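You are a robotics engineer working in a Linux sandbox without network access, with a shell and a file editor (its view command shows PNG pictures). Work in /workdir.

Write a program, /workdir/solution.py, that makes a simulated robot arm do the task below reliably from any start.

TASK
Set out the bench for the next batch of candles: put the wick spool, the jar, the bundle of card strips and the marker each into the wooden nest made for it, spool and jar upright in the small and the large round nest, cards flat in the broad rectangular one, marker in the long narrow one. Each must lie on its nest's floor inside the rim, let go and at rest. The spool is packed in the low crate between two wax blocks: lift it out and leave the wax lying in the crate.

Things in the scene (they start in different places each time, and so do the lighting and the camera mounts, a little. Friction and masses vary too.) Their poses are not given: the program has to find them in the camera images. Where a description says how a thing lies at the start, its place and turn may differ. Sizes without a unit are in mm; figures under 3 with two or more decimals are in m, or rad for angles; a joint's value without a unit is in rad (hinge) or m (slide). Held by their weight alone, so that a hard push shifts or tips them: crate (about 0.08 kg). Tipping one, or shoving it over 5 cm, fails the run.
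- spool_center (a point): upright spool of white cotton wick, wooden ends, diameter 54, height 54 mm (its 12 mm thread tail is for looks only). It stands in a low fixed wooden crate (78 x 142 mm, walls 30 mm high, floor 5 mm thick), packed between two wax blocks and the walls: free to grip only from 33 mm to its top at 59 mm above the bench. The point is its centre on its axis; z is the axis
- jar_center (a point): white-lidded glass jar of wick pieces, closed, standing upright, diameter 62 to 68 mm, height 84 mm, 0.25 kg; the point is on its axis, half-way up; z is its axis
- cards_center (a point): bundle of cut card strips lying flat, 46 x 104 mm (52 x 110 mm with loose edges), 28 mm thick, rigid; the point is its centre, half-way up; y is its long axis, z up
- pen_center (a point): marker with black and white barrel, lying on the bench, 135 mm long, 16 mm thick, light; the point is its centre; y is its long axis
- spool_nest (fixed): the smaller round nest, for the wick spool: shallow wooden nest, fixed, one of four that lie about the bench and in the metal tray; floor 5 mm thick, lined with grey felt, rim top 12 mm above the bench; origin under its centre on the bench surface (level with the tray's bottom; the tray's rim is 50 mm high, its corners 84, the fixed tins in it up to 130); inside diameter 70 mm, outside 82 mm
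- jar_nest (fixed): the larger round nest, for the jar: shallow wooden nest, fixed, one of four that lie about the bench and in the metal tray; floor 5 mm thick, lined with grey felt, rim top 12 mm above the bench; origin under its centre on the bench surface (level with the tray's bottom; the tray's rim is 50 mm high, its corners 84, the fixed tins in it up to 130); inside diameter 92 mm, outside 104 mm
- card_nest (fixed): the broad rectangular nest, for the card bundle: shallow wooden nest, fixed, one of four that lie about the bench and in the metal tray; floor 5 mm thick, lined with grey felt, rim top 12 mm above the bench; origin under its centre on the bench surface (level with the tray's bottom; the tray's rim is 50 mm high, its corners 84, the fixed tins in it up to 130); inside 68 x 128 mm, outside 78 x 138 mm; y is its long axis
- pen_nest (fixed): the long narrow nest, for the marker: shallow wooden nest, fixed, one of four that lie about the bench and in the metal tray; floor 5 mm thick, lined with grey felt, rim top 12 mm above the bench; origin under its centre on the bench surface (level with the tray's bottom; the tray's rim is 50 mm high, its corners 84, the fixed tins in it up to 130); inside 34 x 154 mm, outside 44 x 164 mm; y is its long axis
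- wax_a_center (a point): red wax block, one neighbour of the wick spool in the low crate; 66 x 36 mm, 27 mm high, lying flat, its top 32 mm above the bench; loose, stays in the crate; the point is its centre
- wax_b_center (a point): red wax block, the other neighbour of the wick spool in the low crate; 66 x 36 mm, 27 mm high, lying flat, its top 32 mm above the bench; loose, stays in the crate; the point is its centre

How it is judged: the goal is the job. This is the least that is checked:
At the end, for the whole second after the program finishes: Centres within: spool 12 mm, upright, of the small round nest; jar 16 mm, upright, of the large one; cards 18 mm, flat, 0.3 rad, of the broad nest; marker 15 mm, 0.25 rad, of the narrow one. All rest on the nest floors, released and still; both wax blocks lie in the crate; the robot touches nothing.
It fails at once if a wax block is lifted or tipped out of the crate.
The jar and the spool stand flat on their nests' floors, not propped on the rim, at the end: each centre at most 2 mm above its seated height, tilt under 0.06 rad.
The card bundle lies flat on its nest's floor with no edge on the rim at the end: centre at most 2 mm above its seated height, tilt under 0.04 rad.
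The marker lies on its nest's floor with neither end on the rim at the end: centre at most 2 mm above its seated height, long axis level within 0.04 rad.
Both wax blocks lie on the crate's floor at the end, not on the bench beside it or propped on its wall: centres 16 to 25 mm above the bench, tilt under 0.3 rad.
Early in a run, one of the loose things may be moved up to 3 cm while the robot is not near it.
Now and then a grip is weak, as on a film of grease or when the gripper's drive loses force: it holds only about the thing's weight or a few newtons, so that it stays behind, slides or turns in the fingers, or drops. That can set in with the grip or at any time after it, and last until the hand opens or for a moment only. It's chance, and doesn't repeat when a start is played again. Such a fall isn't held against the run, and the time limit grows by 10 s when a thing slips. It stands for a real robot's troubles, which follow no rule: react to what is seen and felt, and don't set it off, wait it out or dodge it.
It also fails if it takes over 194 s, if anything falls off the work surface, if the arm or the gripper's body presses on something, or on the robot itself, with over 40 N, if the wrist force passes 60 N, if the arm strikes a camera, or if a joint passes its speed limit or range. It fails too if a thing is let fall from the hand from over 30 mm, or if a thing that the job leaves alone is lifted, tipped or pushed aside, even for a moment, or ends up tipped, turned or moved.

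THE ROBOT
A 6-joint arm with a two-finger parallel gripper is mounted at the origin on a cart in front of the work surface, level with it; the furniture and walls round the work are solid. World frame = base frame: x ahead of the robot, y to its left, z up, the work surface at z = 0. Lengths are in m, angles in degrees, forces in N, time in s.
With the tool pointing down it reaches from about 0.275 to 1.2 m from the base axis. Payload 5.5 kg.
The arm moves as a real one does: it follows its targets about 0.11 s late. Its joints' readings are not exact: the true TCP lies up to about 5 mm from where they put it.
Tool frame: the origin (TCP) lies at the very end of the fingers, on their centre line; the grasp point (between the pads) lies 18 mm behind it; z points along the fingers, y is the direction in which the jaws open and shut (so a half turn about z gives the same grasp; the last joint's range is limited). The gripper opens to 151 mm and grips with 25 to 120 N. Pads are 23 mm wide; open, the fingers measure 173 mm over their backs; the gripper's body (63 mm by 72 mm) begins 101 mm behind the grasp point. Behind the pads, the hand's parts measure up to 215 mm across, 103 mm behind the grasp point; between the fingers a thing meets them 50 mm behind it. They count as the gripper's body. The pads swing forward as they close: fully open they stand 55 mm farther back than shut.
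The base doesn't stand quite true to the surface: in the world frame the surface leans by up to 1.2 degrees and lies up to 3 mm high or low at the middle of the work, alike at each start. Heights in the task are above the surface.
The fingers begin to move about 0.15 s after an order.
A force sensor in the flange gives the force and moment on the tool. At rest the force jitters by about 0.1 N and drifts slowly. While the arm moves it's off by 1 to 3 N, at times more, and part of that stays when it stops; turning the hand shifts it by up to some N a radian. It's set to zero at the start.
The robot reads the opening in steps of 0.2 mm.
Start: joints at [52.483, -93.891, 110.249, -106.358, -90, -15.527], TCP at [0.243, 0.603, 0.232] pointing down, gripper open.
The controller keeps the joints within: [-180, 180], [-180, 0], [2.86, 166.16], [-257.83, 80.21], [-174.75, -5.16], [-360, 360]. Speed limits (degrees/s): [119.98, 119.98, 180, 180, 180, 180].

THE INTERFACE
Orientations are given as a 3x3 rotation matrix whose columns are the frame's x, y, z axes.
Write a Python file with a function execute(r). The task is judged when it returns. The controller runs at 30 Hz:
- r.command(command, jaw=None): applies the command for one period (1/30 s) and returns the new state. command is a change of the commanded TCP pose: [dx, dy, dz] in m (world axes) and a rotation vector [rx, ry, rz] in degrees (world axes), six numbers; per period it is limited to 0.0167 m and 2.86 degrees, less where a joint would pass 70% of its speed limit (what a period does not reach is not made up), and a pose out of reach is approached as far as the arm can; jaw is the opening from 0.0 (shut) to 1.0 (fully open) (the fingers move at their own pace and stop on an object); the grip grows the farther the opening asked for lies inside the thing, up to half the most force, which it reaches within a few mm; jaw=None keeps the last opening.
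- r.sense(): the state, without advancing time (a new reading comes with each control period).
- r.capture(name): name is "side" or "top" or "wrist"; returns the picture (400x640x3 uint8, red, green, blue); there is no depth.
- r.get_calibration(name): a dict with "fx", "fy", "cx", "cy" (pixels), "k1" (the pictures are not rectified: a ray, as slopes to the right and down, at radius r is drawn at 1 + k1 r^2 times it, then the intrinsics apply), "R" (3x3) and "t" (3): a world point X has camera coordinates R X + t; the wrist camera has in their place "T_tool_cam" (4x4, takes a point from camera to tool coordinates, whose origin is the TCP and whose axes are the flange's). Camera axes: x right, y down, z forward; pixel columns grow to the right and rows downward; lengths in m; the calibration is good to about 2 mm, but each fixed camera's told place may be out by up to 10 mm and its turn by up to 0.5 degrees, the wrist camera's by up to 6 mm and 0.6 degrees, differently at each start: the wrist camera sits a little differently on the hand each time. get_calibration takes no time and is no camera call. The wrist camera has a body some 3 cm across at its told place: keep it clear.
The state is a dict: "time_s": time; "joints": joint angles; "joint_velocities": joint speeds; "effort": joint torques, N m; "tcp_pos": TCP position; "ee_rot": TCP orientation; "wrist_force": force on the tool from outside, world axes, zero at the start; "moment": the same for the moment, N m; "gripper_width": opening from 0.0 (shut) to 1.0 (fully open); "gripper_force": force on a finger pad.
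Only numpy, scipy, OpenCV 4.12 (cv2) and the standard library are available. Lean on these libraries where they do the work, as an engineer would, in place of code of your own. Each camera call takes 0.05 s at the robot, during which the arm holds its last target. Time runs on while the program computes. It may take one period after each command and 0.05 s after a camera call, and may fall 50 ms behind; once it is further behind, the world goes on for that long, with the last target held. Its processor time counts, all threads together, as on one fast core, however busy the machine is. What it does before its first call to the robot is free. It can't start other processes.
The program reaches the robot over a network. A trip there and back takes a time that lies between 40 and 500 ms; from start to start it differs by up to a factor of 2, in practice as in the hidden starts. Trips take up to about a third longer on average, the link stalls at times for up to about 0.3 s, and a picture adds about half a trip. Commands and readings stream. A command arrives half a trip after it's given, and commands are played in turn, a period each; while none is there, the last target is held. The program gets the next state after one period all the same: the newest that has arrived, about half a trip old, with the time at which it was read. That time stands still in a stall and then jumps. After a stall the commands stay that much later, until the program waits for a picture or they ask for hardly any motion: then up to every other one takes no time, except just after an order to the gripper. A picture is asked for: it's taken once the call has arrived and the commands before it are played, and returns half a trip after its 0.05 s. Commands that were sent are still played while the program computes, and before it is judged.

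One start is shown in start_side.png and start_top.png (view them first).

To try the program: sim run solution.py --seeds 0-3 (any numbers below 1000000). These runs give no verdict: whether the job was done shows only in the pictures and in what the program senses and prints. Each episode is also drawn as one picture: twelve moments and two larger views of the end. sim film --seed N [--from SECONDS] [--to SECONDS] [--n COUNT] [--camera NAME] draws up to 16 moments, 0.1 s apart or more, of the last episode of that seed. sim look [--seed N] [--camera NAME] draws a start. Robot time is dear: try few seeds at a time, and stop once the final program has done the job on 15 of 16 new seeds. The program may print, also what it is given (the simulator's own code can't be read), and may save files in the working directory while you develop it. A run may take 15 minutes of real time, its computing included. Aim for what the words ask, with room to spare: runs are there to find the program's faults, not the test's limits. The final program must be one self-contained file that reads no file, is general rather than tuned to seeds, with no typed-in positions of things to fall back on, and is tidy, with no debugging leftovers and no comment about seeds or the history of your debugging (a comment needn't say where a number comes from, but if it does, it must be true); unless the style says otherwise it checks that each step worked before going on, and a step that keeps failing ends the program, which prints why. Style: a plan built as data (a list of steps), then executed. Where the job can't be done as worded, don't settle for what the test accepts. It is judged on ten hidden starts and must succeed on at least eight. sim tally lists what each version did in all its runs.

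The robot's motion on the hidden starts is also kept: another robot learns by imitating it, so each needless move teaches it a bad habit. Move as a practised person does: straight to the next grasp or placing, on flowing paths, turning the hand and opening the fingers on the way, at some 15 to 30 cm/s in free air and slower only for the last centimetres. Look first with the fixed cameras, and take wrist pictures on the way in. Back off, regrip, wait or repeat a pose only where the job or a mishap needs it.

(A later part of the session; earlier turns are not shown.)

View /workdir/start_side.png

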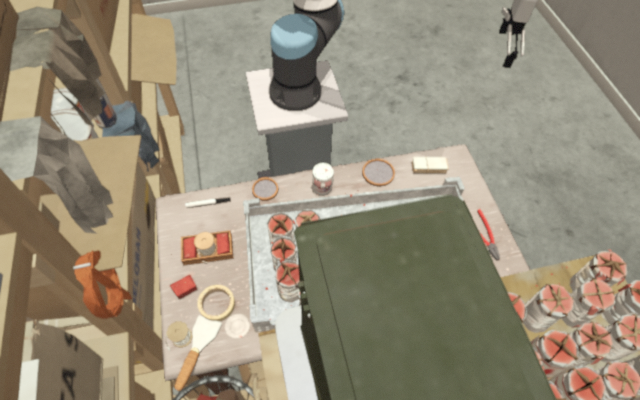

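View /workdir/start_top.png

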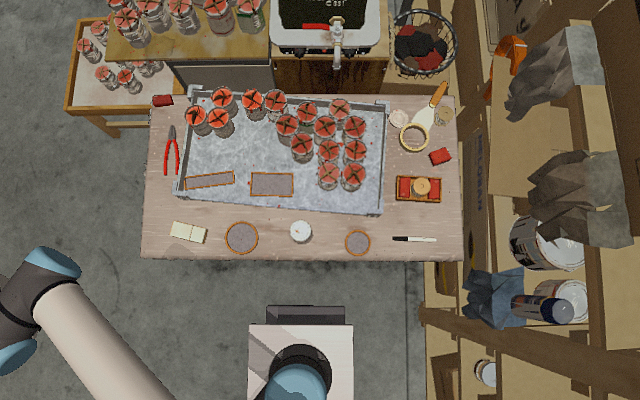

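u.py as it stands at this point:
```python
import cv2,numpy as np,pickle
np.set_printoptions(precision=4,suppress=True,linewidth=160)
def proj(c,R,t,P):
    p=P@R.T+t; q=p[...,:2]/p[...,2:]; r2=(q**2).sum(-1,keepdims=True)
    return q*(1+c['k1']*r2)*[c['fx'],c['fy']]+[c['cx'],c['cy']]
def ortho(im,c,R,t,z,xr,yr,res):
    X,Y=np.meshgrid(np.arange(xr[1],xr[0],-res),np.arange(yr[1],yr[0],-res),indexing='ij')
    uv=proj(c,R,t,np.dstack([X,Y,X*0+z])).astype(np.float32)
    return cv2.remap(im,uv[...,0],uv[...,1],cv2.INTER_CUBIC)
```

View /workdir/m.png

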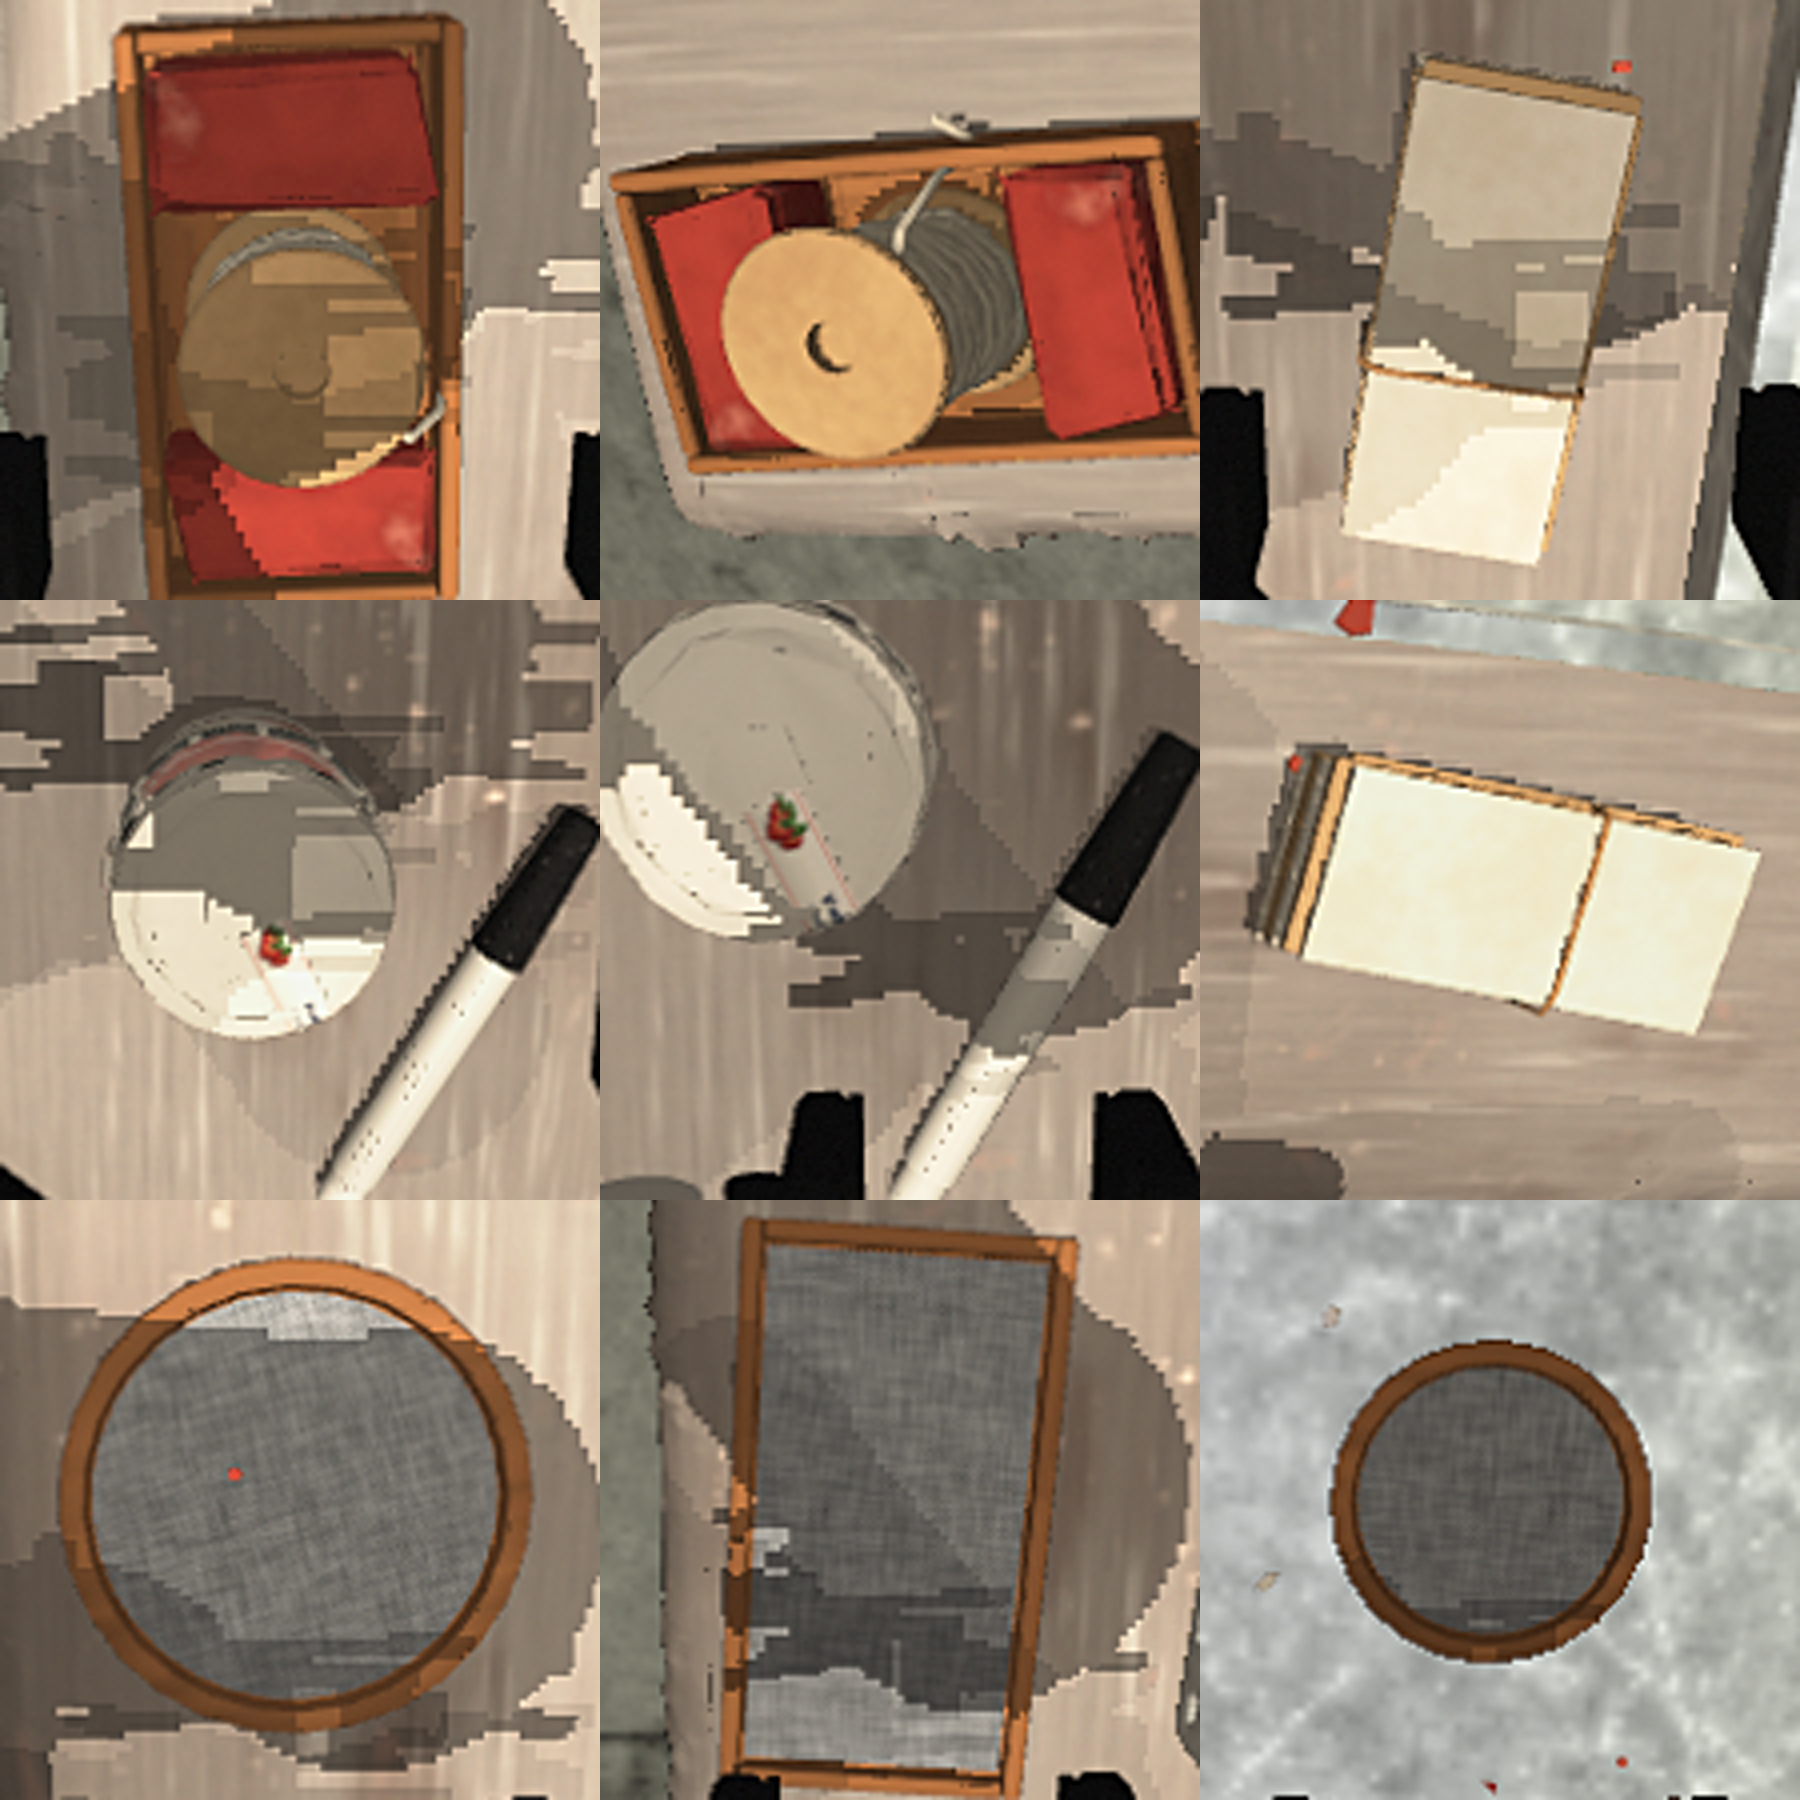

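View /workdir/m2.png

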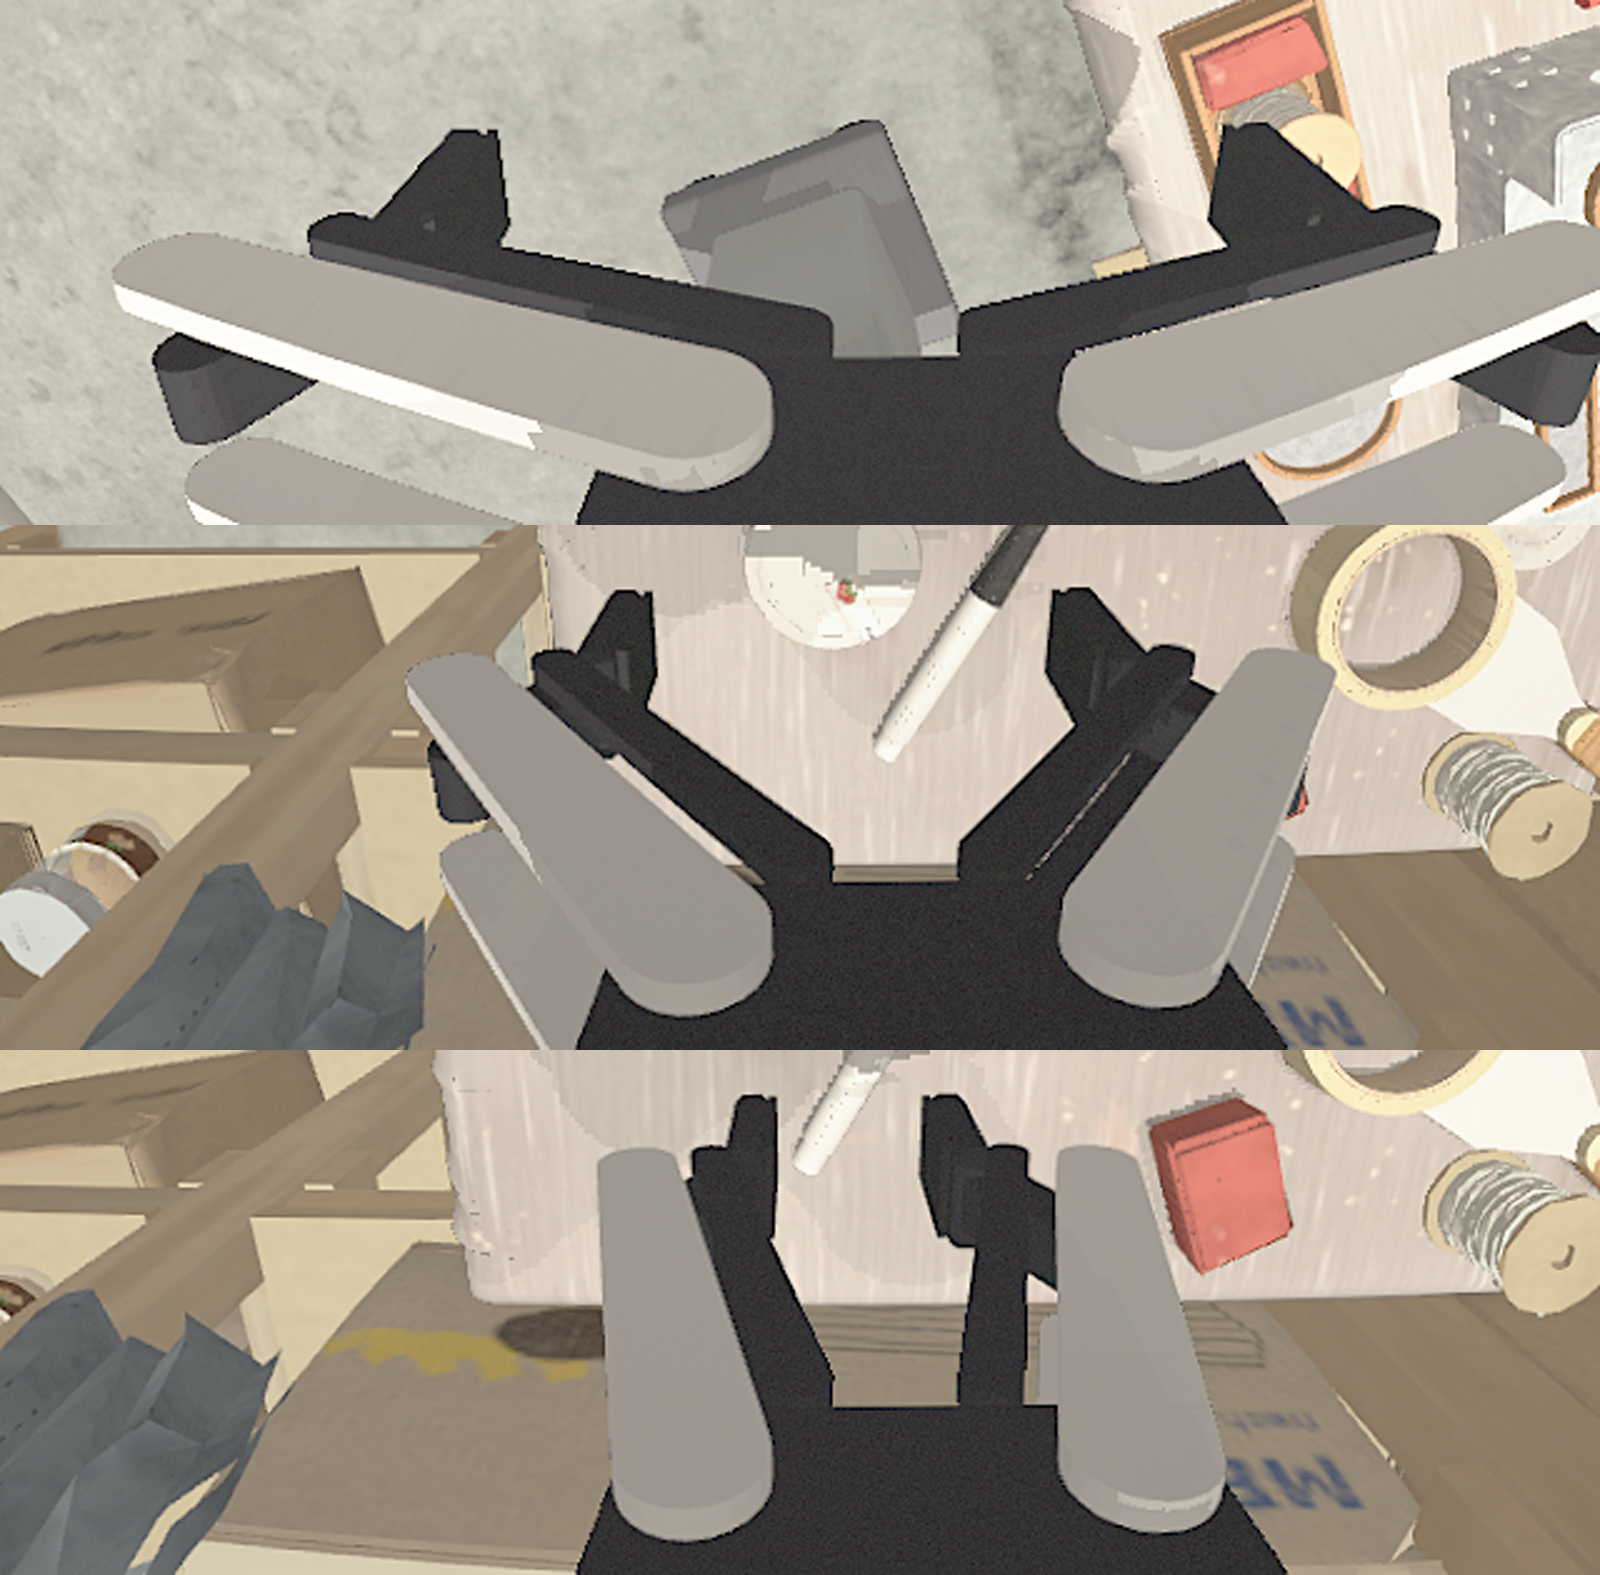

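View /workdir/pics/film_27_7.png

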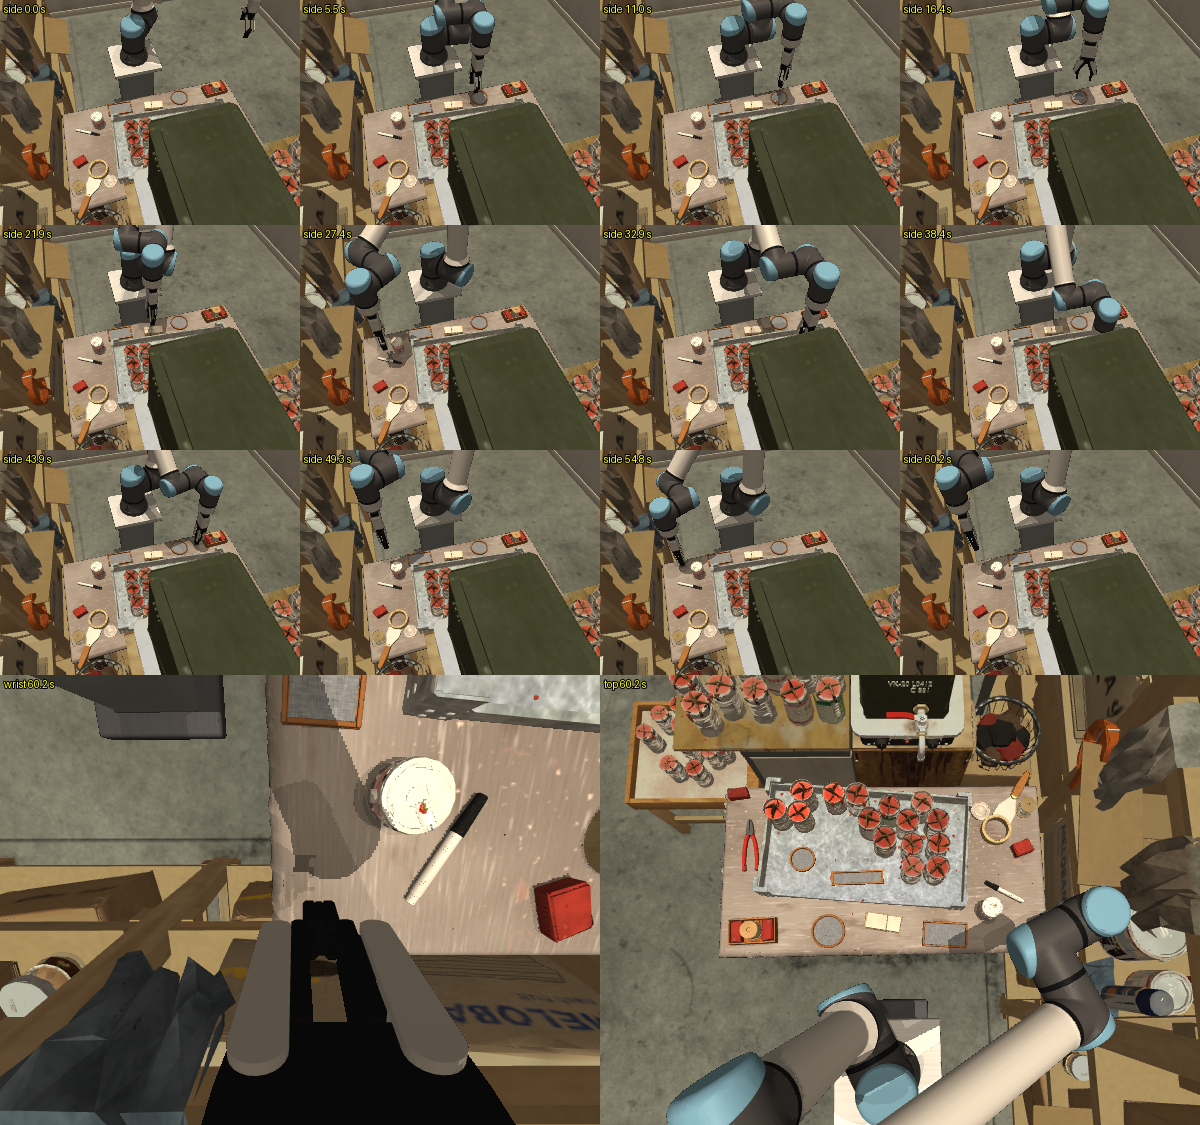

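```bash
cd /workdir; python3 -c "
from u import *
cal,pics,log=pickle.load(open('d/p2.pkl','rb'))
W=[pics[i][1]['wrist'][60:280,200:480] for i in (1,6,8,9)]
for i in (5,1,3):
    cal,ims,s=pickle.load(open(f'd/s{i}.pkl','rb'));W.append(ims['top'][90:310,200:480])
W.append(pickle.load(open(f'd/s2.pkl','rb'))[1]['wrist'][130:350,360:640])
rows=[]
for w in W:
    l=np.log(cv2.GaussianBlur(w.astype(np.float32),(0,0),0.7)+8)
    a=l[...,0]-l[...,1]; b=l[...,1]-l[...,2]
    f=lambda x,lo,hi: cv2.applyColorMap(np.clip((x-lo)/(hi-lo)*255,0,255).astype(np.uint8),cv2.COLORMAP_TURBO)
    rows.append(np.hstack([w[:,:,::-1],f(a,-.1,.5),f(b,-.1,.6)]))
cv2.imwrite('m.png',cv2.resize(np.hstack([np.vstack(rows[:4]),np.vstack(rows[4:])]),None,fx=1.15,fy=1.15))
"
```

View /workdir/m.png

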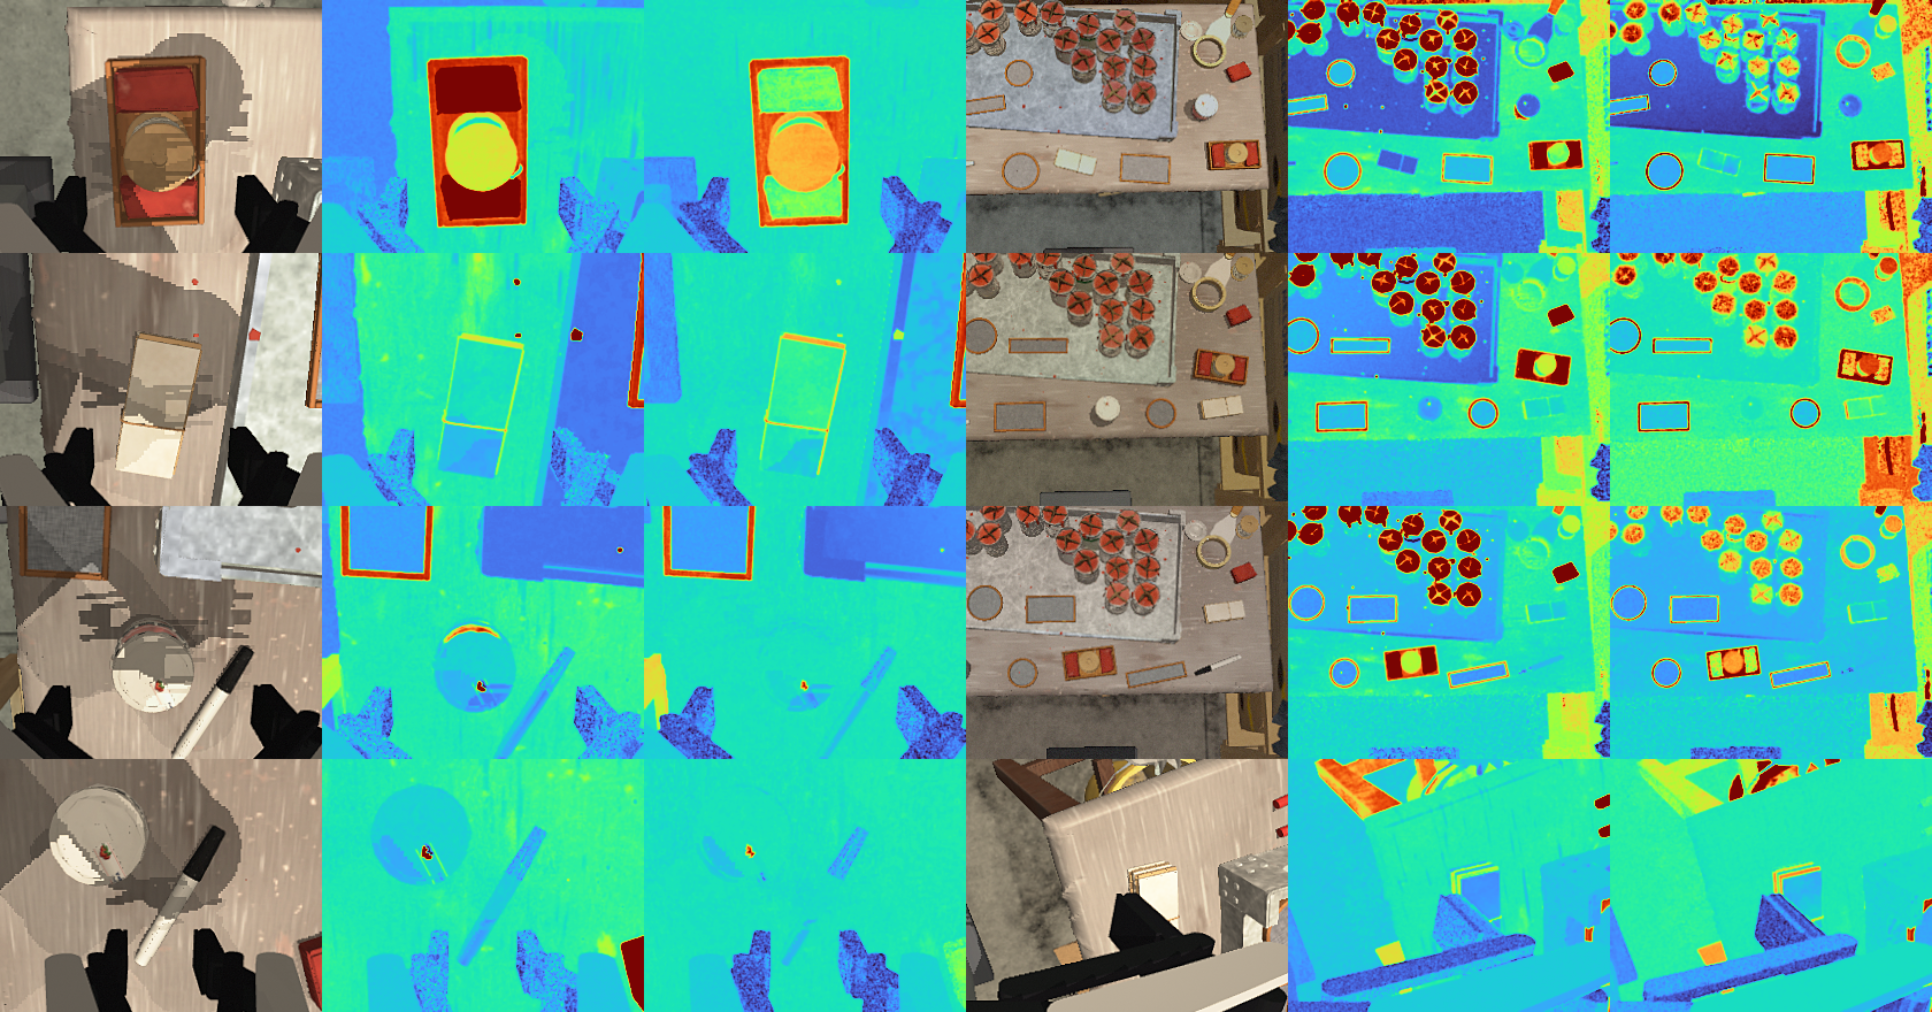

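```bash
cd /workdir; cat > vis.py <<'E'
from dataclasses import dataclass

import cv2
import numpy as np
from scipy.spatial.transform import Rotation

cv2.setNumThreads(1)
MM = 1e-3


# ---------------------------------------------------------------- geometry

def frame(position, rotation=np.eye(3)):
    T = np.eye(4)
    T[:3, :3], T[:3, 3] = rotation, position
    return T


def turn(axis, degrees):
    return Rotation.from_euler(axis, degrees, degrees=True).as_matrix()


def apply(T, points):
    return points @ T[:3, :3].T + T[:3, 3]


def heading(T):
    """Direction of a frame's x axis seen from above, in degrees."""
    return np.degrees(np.arctan2(T[1, 0], T[0, 0]))


def wrap(angle, period=360.0):
    return (angle + period / 2) % period - period / 2


# ---------------------------------------------------------------- outlines
# An outline is an array with a row for each edge point: its place (3), the
# edge's direction (3) and the height of the wall below it that has the same
# colour. Seen from above, the feature is higher to the left of the direction.

def line(a, b, wall=0.0, step=4.0):
    """Edge from a to b, given in mm."""
    a, b = np.array(a, float), np.array(b, float)
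    length = np.linalg.norm(b - a)
    n = max(3, round(length / step))
    points = a + np.outer((np.arange(n) + 0.5) / n, b - a)
    return np.c_[points * MM, np.tile((b - a) / length, (n, 1)), np.full(n, wall * MM)]


def circle(diameter, z, wall=0.0):
    a = np.linspace(0, 2 * np.pi, 64, endpoint=False)
    c, s, r = np.cos(a), np.sin(a), diameter / 2 * MM
    return np.c_[r * c, r * s, 0 * a + z * MM, -s, c, 0 * a, 0 * a + wall * MM]


def rectangle(length, width, z, wall=0.0):
    x, y = length / 2, width / 2
    corners = [(x, -y, z), (x, y, z), (-x, y, z), (-x, -y, z)]
    return np.vstack([line(corners[i - 1], corners[i], wall) for i in range(4)])


def hollow(outline):
    return outline * [1, 1, 1, -1, -1, -1, 1]


def rim(shape, outside, inside):
    return np.vstack([shape(*outside, 12, wall=12), hollow(shape(*inside, 12, wall=7))])


MARKER_OUTLINE = np.vstack([
    line((22, 7.5, 8), (-67, 7, 8)), line((-67, -7, 8), (22, -7.5, 8)),
    line((-67.5, 5, 11), (-67.5, -5, 11), step=2), line((23, -5, 14), (23, 5, 14), step=2),
    line((24, 8, 8), (66, 7, 8)), line((66, -7, 8), (24, -8, 8)),
    line((67.5, 5, 11), (67.5, -5, 11), step=2)])


@dataclass(frozen=True)
class Shape:
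    """A rigid thing; its frame lies under its centre, with x along it."""
    feature: str
    outline: np.ndarray
    size: tuple      # length, width, height in mm
    period: float    # turn after which it looks the same; 0 if it is round


SHAPES = {
    'spool': Shape('tan', circle(54, 54), (54, 54, 54), 0),
    'jar': Shape('white', circle(62, 84), (68, 68, 84), 0),
    'cards': Shape('bright', rectangle(104, 46, 28), (110, 52, 28), 180),
    'marker': Shape('bright', MARKER_OUTLINE, (135, 16, 16), 360),
    'crate': Shape('wood', rectangle(142, 78, 30, wall=30), (142, 78, 32), 180),
    'spool nest': Shape('wood', rim(circle, [82], [70]), (82, 82, 12), 0),
    'jar nest': Shape('wood', rim(circle, [104], [92]), (104, 104, 12), 0),
    'cards nest': Shape('wood', rim(rectangle, [138, 78], [128, 68]), (138, 78, 12), 180),
    'marker nest': Shape('wood', rim(rectangle, [164, 44], [154, 34]), (164, 44, 12), 180),
}


# ---------------------------------------------------------------- vision

def ramp(x, low, high):
    return np.clip((x - low) / (high - low), 0, 1)


# Features of log brightness and of the log colour ratios red/green and
# green/blue, which shadows hardly change.
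FEATURES = {
    'bright': lambda lum, rg, gb: lum,
    'dark': lambda lum, rg, gb: 1 - ramp(np.exp(lum), 25, 110),
    'white': lambda lum, rg, gb: lum - 3 * np.clip(rg, -0.1, 0.3),
    'wood': lambda lum, rg, gb: np.clip(rg + gb, -0.2, 1.0),
    'tan': lambda lum, rg, gb: ramp(gb, 0.15, 0.42) * ramp(rg, 0.48, 0.28),
    'red': lambda lum, rg, gb: ramp(rg, 0.3, 0.6),
}


class View:
    """A picture with the camera that took it."""

    def __init__(self, image, calibration, camera):
        self.calibration, self.camera = calibration, camera
        red, green, blue = cv2.split(np.log(cv2.GaussianBlur(image.astype(np.float32), (0, 0), 0.7) + 8))
        self.channels = ((red + green + blue) / 3, red - green, green - blue)
        self.clear = np.ones(image.shape[:2], np.float32)
        self.features = {}

    def feature(self, name):
        if name not in self.features:
            self.features[name] = FEATURES[name](*self.channels).astype(np.float32)
        return self.features[name]

    def project(self, points):
        c = self.calibration
        p = (points - self.camera[:3, 3]) @ self.camera[:3, :3]
        slope = p[..., :2] / np.maximum(p[..., 2:], 0.01)
        r2 = np.minimum((slope ** 2).sum(-1, keepdims=True), 2.0)
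        return slope * (1 + c['k1'] * r2) * [c['fx'], c['fy']] + [c['cx'], c['cy']]

    @staticmethod
    def sample(image, pixels):
        return cv2.remap(image, np.atleast_2d(pixels).astype(np.float32).reshape(len(pixels), -1, 2),
                         None, cv2.INTER_LINEAR).reshape(pixels.shape[:-1])

    def hide(self, solids):
        """Leaves out what lies behind these convex solids."""
        for corners in solids:
            cv2.fillConvexPoly(self.clear, cv2.convexHull(self.project(corners).round().astype(np.int32)), 0)

    def plan(self, low, high, cell, height):
        """The pixels of a grid on the surface z = height(x, y); columns run along x."""
        x, y = np.meshgrid(np.arange(low[0], high[0], cell), np.arange(low[1], high[1], cell))
        return self.project(np.dstack([x, y, height(x, y)]))

    def search(self, shape, low, high, headings, height, cell):
        """Poses of the shape on the surface, best first, by the direction of the edges."""
        edges = shape.outline
        half = int(np.linalg.norm(edges[:, :2], axis=1).max() / cell) + 2
        top = np.median(edges[:, 2])
        grid = self.plan(np.subtract(low, half * cell), np.add(high, half * cell), cell,
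                         lambda x, y: height(x, y) + top)
        picture = cv2.GaussianBlur(self.sample(self.feature(shape.feature), grid), (0, 0), 0.8)
        slope = np.dstack(np.gradient(picture)[::-1])
        slope *= (self.sample(self.clear, grid) / (np.linalg.norm(slope, axis=2) + 0.02))[..., None]
        scores = []
        for angle in headings:
            R = turn('z', angle)
            cells = (edges[:, :3] @ R.T / cell + half).round().astype(int)
            template = np.zeros((2 * half + 1, 2 * half + 1, 2), np.float32)
            np.add.at(template, (cells[:, 1], cells[:, 0]), np.cross(R[:, 2], edges[:, 3:6] @ R.T)[:, :2])
            scores.append(cv2.matchTemplate(slope, template, cv2.TM_CCORR) / len(edges))
        best, which = np.max(scores, axis=0), np.argmax(scores, axis=0)
        for _ in range(6):
            _, score, _, (column, row) = cv2.minMaxLoc(best)
            x, y = low[0] + column * cell, low[1] + row * cell
            yield frame([x, y, height(x, y)], turn('z', headings[which[row, column]])), score
            cv2.circle(best, (column, row), int(0.015 / cell), -1, -1)

    def fit(self, shape, pose, sigma, reaches=(5, 3, 2, 2)):
        """Moves the pose until the outline lies on the picture's edges.

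        sigma says how far it may go along (mm) and about (degrees) its own axes.
        """
        sigma = np.array(sigma) * np.repeat([MM, np.pi / 180], 3)
        image, edges = self.feature(shape.feature), shape.outline
        start, move = pose, np.zeros(6)
        for reach in reaches:
            eye = apply(np.linalg.inv(pose), self.camera[:3, 3])
            facing = (np.cross(edges[:, 3:6], [0, 0, 1]) * (eye - edges[:, :3])).sum(1) > 0
            local = edges[:, :3] - np.outer(facing * edges[:, 6], [0, 0, 1])
            pixels = self.project(apply(pose, local))
            shift = np.stack([self.project(apply(pose, local + 1e-4 * e)) - pixels for e in np.eye(3)], 2) / 1e-4
            along = np.einsum('nij,nj->ni', shift, edges[:, 3:6])
            normal = np.c_[-along[:, 1], along[:, 0]] / np.linalg.norm(along, axis=1, keepdims=True)
            steps = np.arange(-reach - 1, reach + 1.01, 0.5)
            probes = pixels[:, None] + steps[:, None] * normal[:, None]
            seen = self.sample(self.clear, probes).min(1) > 0.99
            profile = self.sample(image, probes)
            fall = np.maximum(profile[:, :-2] - profile[:, 2:], 0)
            steps = steps[1:-1]
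            peak = steps[np.argmax(fall * (1 - 0.6 * (steps / (reach + 0.5)) ** 2), axis=1)]
            mass = fall ** 2 * (np.abs(steps - peak[:, None]) <= 1.0)
            offset = (mass * steps).sum(1) / (mass.sum(1) + 1e-12)
            found = seen & (mass.max(1) > 0.03 ** 2)
            J = np.einsum('ni,nij->nj', normal, shift)
            J = np.c_[J, np.cross(local, J)] * sigma
            step = np.zeros(6)
            for _ in range(5):
                weight = found / (1 + ((offset - J @ step) / (0.3 * reach)) ** 2) ** 2
                information = J.T * weight @ J + np.eye(6)
                step = np.linalg.solve(information, J.T * weight @ offset - move)
            move += step
            pose = start @ frame((move * sigma)[:3], Rotation.from_rotvec((move * sigma)[3:]).as_matrix())
        agree = found & (np.abs(offset - J @ step) < 1.0)
        spread = np.sqrt(np.diag(np.linalg.inv(information))) * sigma
        f = Fit(pose, agree.sum() / max(seen.sum(), 1), seen.mean(), spread)
        f.dbg = (local, pixels + offset[:, None] * normal, normal, agree, seen)
        return f


@dataclass
class Fit:
    pose: np.ndarray
    match: float        # share of the visible outline that lies on an edge
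    seen: float         # share of the outline that is visible
    spread: np.ndarray  # standard deviations of the pose
E
cat > t1.py <<'E'
from u import *
from vis import *
import time,sys
o=[]
H=lambda x,y:-0.002+0.007*y
for i in range(12):
    cal,ims,s=pickle.load(open(f'd/s{i}.pkl','rb'));c=cal['top']
    v=View(ims['top'],c,np.linalg.inv(frame(c['t'],c['R'])))
    im=cv2.resize(ims['top'][:,:,::-1],None,fx=2,fy=2);t=time.process_time();txt=''
    for n,sh in SHAPES.items():
        hs=np.arange(0,sh.period,7.5) if sh.period else [0]
        g=v.search(sh,(0.35,-0.5),(0.76,0.5),hs,H,0.003)
        (p,sc),(p2,sc2)=next(g),next(g)
        f=v.fit(sh,p,[5,5,.1,.1,.1,5],(2,1.5,1.5))
        txt+=f'{n}:{sc:.2f}/{sc2:.2f}/{f.match:.2f} '
        for q in v.project(apply(f.pose,sh.outline[:,:3])): cv2.circle(im,tuple((q*2+.5).round().astype(int).tolist()),0,(255,0,0) if 'nest' in n else (0,255,0),-1)
    print(i,round(time.process_time()-t,2),txt); o.append(im[240:580,280:980])
cv2.imwrite('m.png',np.vstack([np.hstack(o[i:i+3]) for i in (0,3,6,9)]))
E
OMP_NUM_THREADS=1 python3 t1.py
```

View /workdir/m.png

```text
0 3.76 spool:0.87/0.63/0.92 jar:0.94/0.89/1.00 cards:0.80/0.64/1.00 marker:0.75/0.64/0.88 crate:0.89/0.83/1.00 spool nest:0.90/0.36/1.00 jar nest:0.81/0.24/1.00 cards nest:0.66/0.42/1.00 marker nest:0.73/0.59/0.90 
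1 3.75 spool:0.88/0.66/0.81 jar:0.94/0.91/1.00 cards:0.77/0.61/0.99 marker:0.82/0.63/0.91 crate:0.87/0.87/0.81 spool nest:0.90/0.33/1.00 jar nest:0.80/0.26/0.98 cards nest:0.88/0.50/1.00 marker nest:0.53/0.41/0.98 
2 3.2 spool:0.86/0.59/0.92 jar:0.94/0.92/1.00 cards:0.76/0.64/1.00 marker:0.82/0.72/0.89 crate:0.91/0.87/1.00 spool nest:0.90/0.36/1.00 jar nest:0.80/0.24/1.00 cards nest:0.73/0.45/1.00 marker nest:0.44/0.35/1.00 
3 3.26 spool:0.82/0.61/0.64 jar:0.94/0.87/1.00 cards:0.82/0.67/0.95 marker:0.75/0.65/0.77 crate:0.90/0.85/1.00 spool nest:0.90/0.35/1.00 jar nest:0.74/0.23/1.00 cards nest:0.85/0.49/1.00 marker nest:0.56/0.43/1.00 
4 3.04 spool:0.87/0.59/0.89 jar:0.94/0.92/1.00 cards:0.73/0.61/0.92 marker:0.76/0.69/0.69 crate:0.90/0.87/0.82 spool nest:0.89/0.37/1.00 jar nest:0.80/0.26/0.94 cards nest:0.80/0.45/1.00 marker nest:0.44/0.35/1.00 
5 3.08 spool:0.88/0.63/0.94 jar:0.93/0.92/1.00 cards:0.73/0.68/1.00 marker:0.74/0.66/0.83 crate:0.91/0.74/0.91 spool nest:0.80/0.43/0.95 jar nest:0.83/0.28/1.00 cards nest:0.71/0.41/1.00 marker nest:0.68/0.53/0.95 
6 2.75 spool:0.85/0.60/0.88 jar:0.91/0.90/1.00 cards:0.78/0.62/0.95 marker:0.70/0.68/0.78 crate:0.89/0.85/0.89 spool nest:0.86/0.37/1.00 jar nest:0.83/0.22/1.00 cards nest:0.66/0.42/1.00 marker nest:0.79/0.59/1.00 
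7 3.38 spool:0.89/0.60/0.94 jar:0.94/0.92/1.00 cards:0.76/0.63/1.00 marker:0.78/0.68/0.96 crate:0.90/0.65/0.85 spool nest:0.80/0.43/0.99 jar nest:0.91/0.26/1.00 cards nest:0.70/0.37/1.00 marker nest:0.53/0.42/0.99 
8 3.47 spool:0.88/0.62/0.91 jar:0.93/0.92/1.00 cards:0.74/0.67/0.97 marker:0.79/0.69/0.90 crate:0.89/0.85/1.00 spool nest:0.81/0.36/1.00 jar nest:0.90/0.23/1.00 cards nest:0.63/0.40/1.00 marker nest:0.56/0.41/1.00 
9 3.41 spool:0.86/0.61/0.81 jar:0.95/0.91/1.00 cards:0.79/0.61/1.00 marker:0.79/0.69/0.96 crate:0.90/0.87/1.00 spool nest:0.91/0.43/1.00 jar nest:0.85/0.22/1.00 cards nest:0.72/0.44/1.00 marker nest:0.70/0.52/0.99 
10 3.24 spool:0.85/0.60/0.62 jar:0.93/0.89/1.00 cards:0.77/0.58/1.00 marker:0.75/0.62/0.81 crate:0.88/0.76/1.00 spool nest:0.88/0.34/1.00 jar nest:0.79/0.25/1.00 cards nest:0.74/0.43/1.00 marker nest:0.63/0.49/0.99 
11 3.8 spool:0.85/0.53/0.66 jar:0.93/0.88/1.00 cards:0.84/0.60/1.00 marker:0.84/0.67/0.96 crate:0.87/0.87/0.79 spool nest:0.84/0.36/0.92 jar nest:0.82/0.26/1.00 cards nest:0.89/0.51/1.00 marker nest:0.70/0.56/0.98
```

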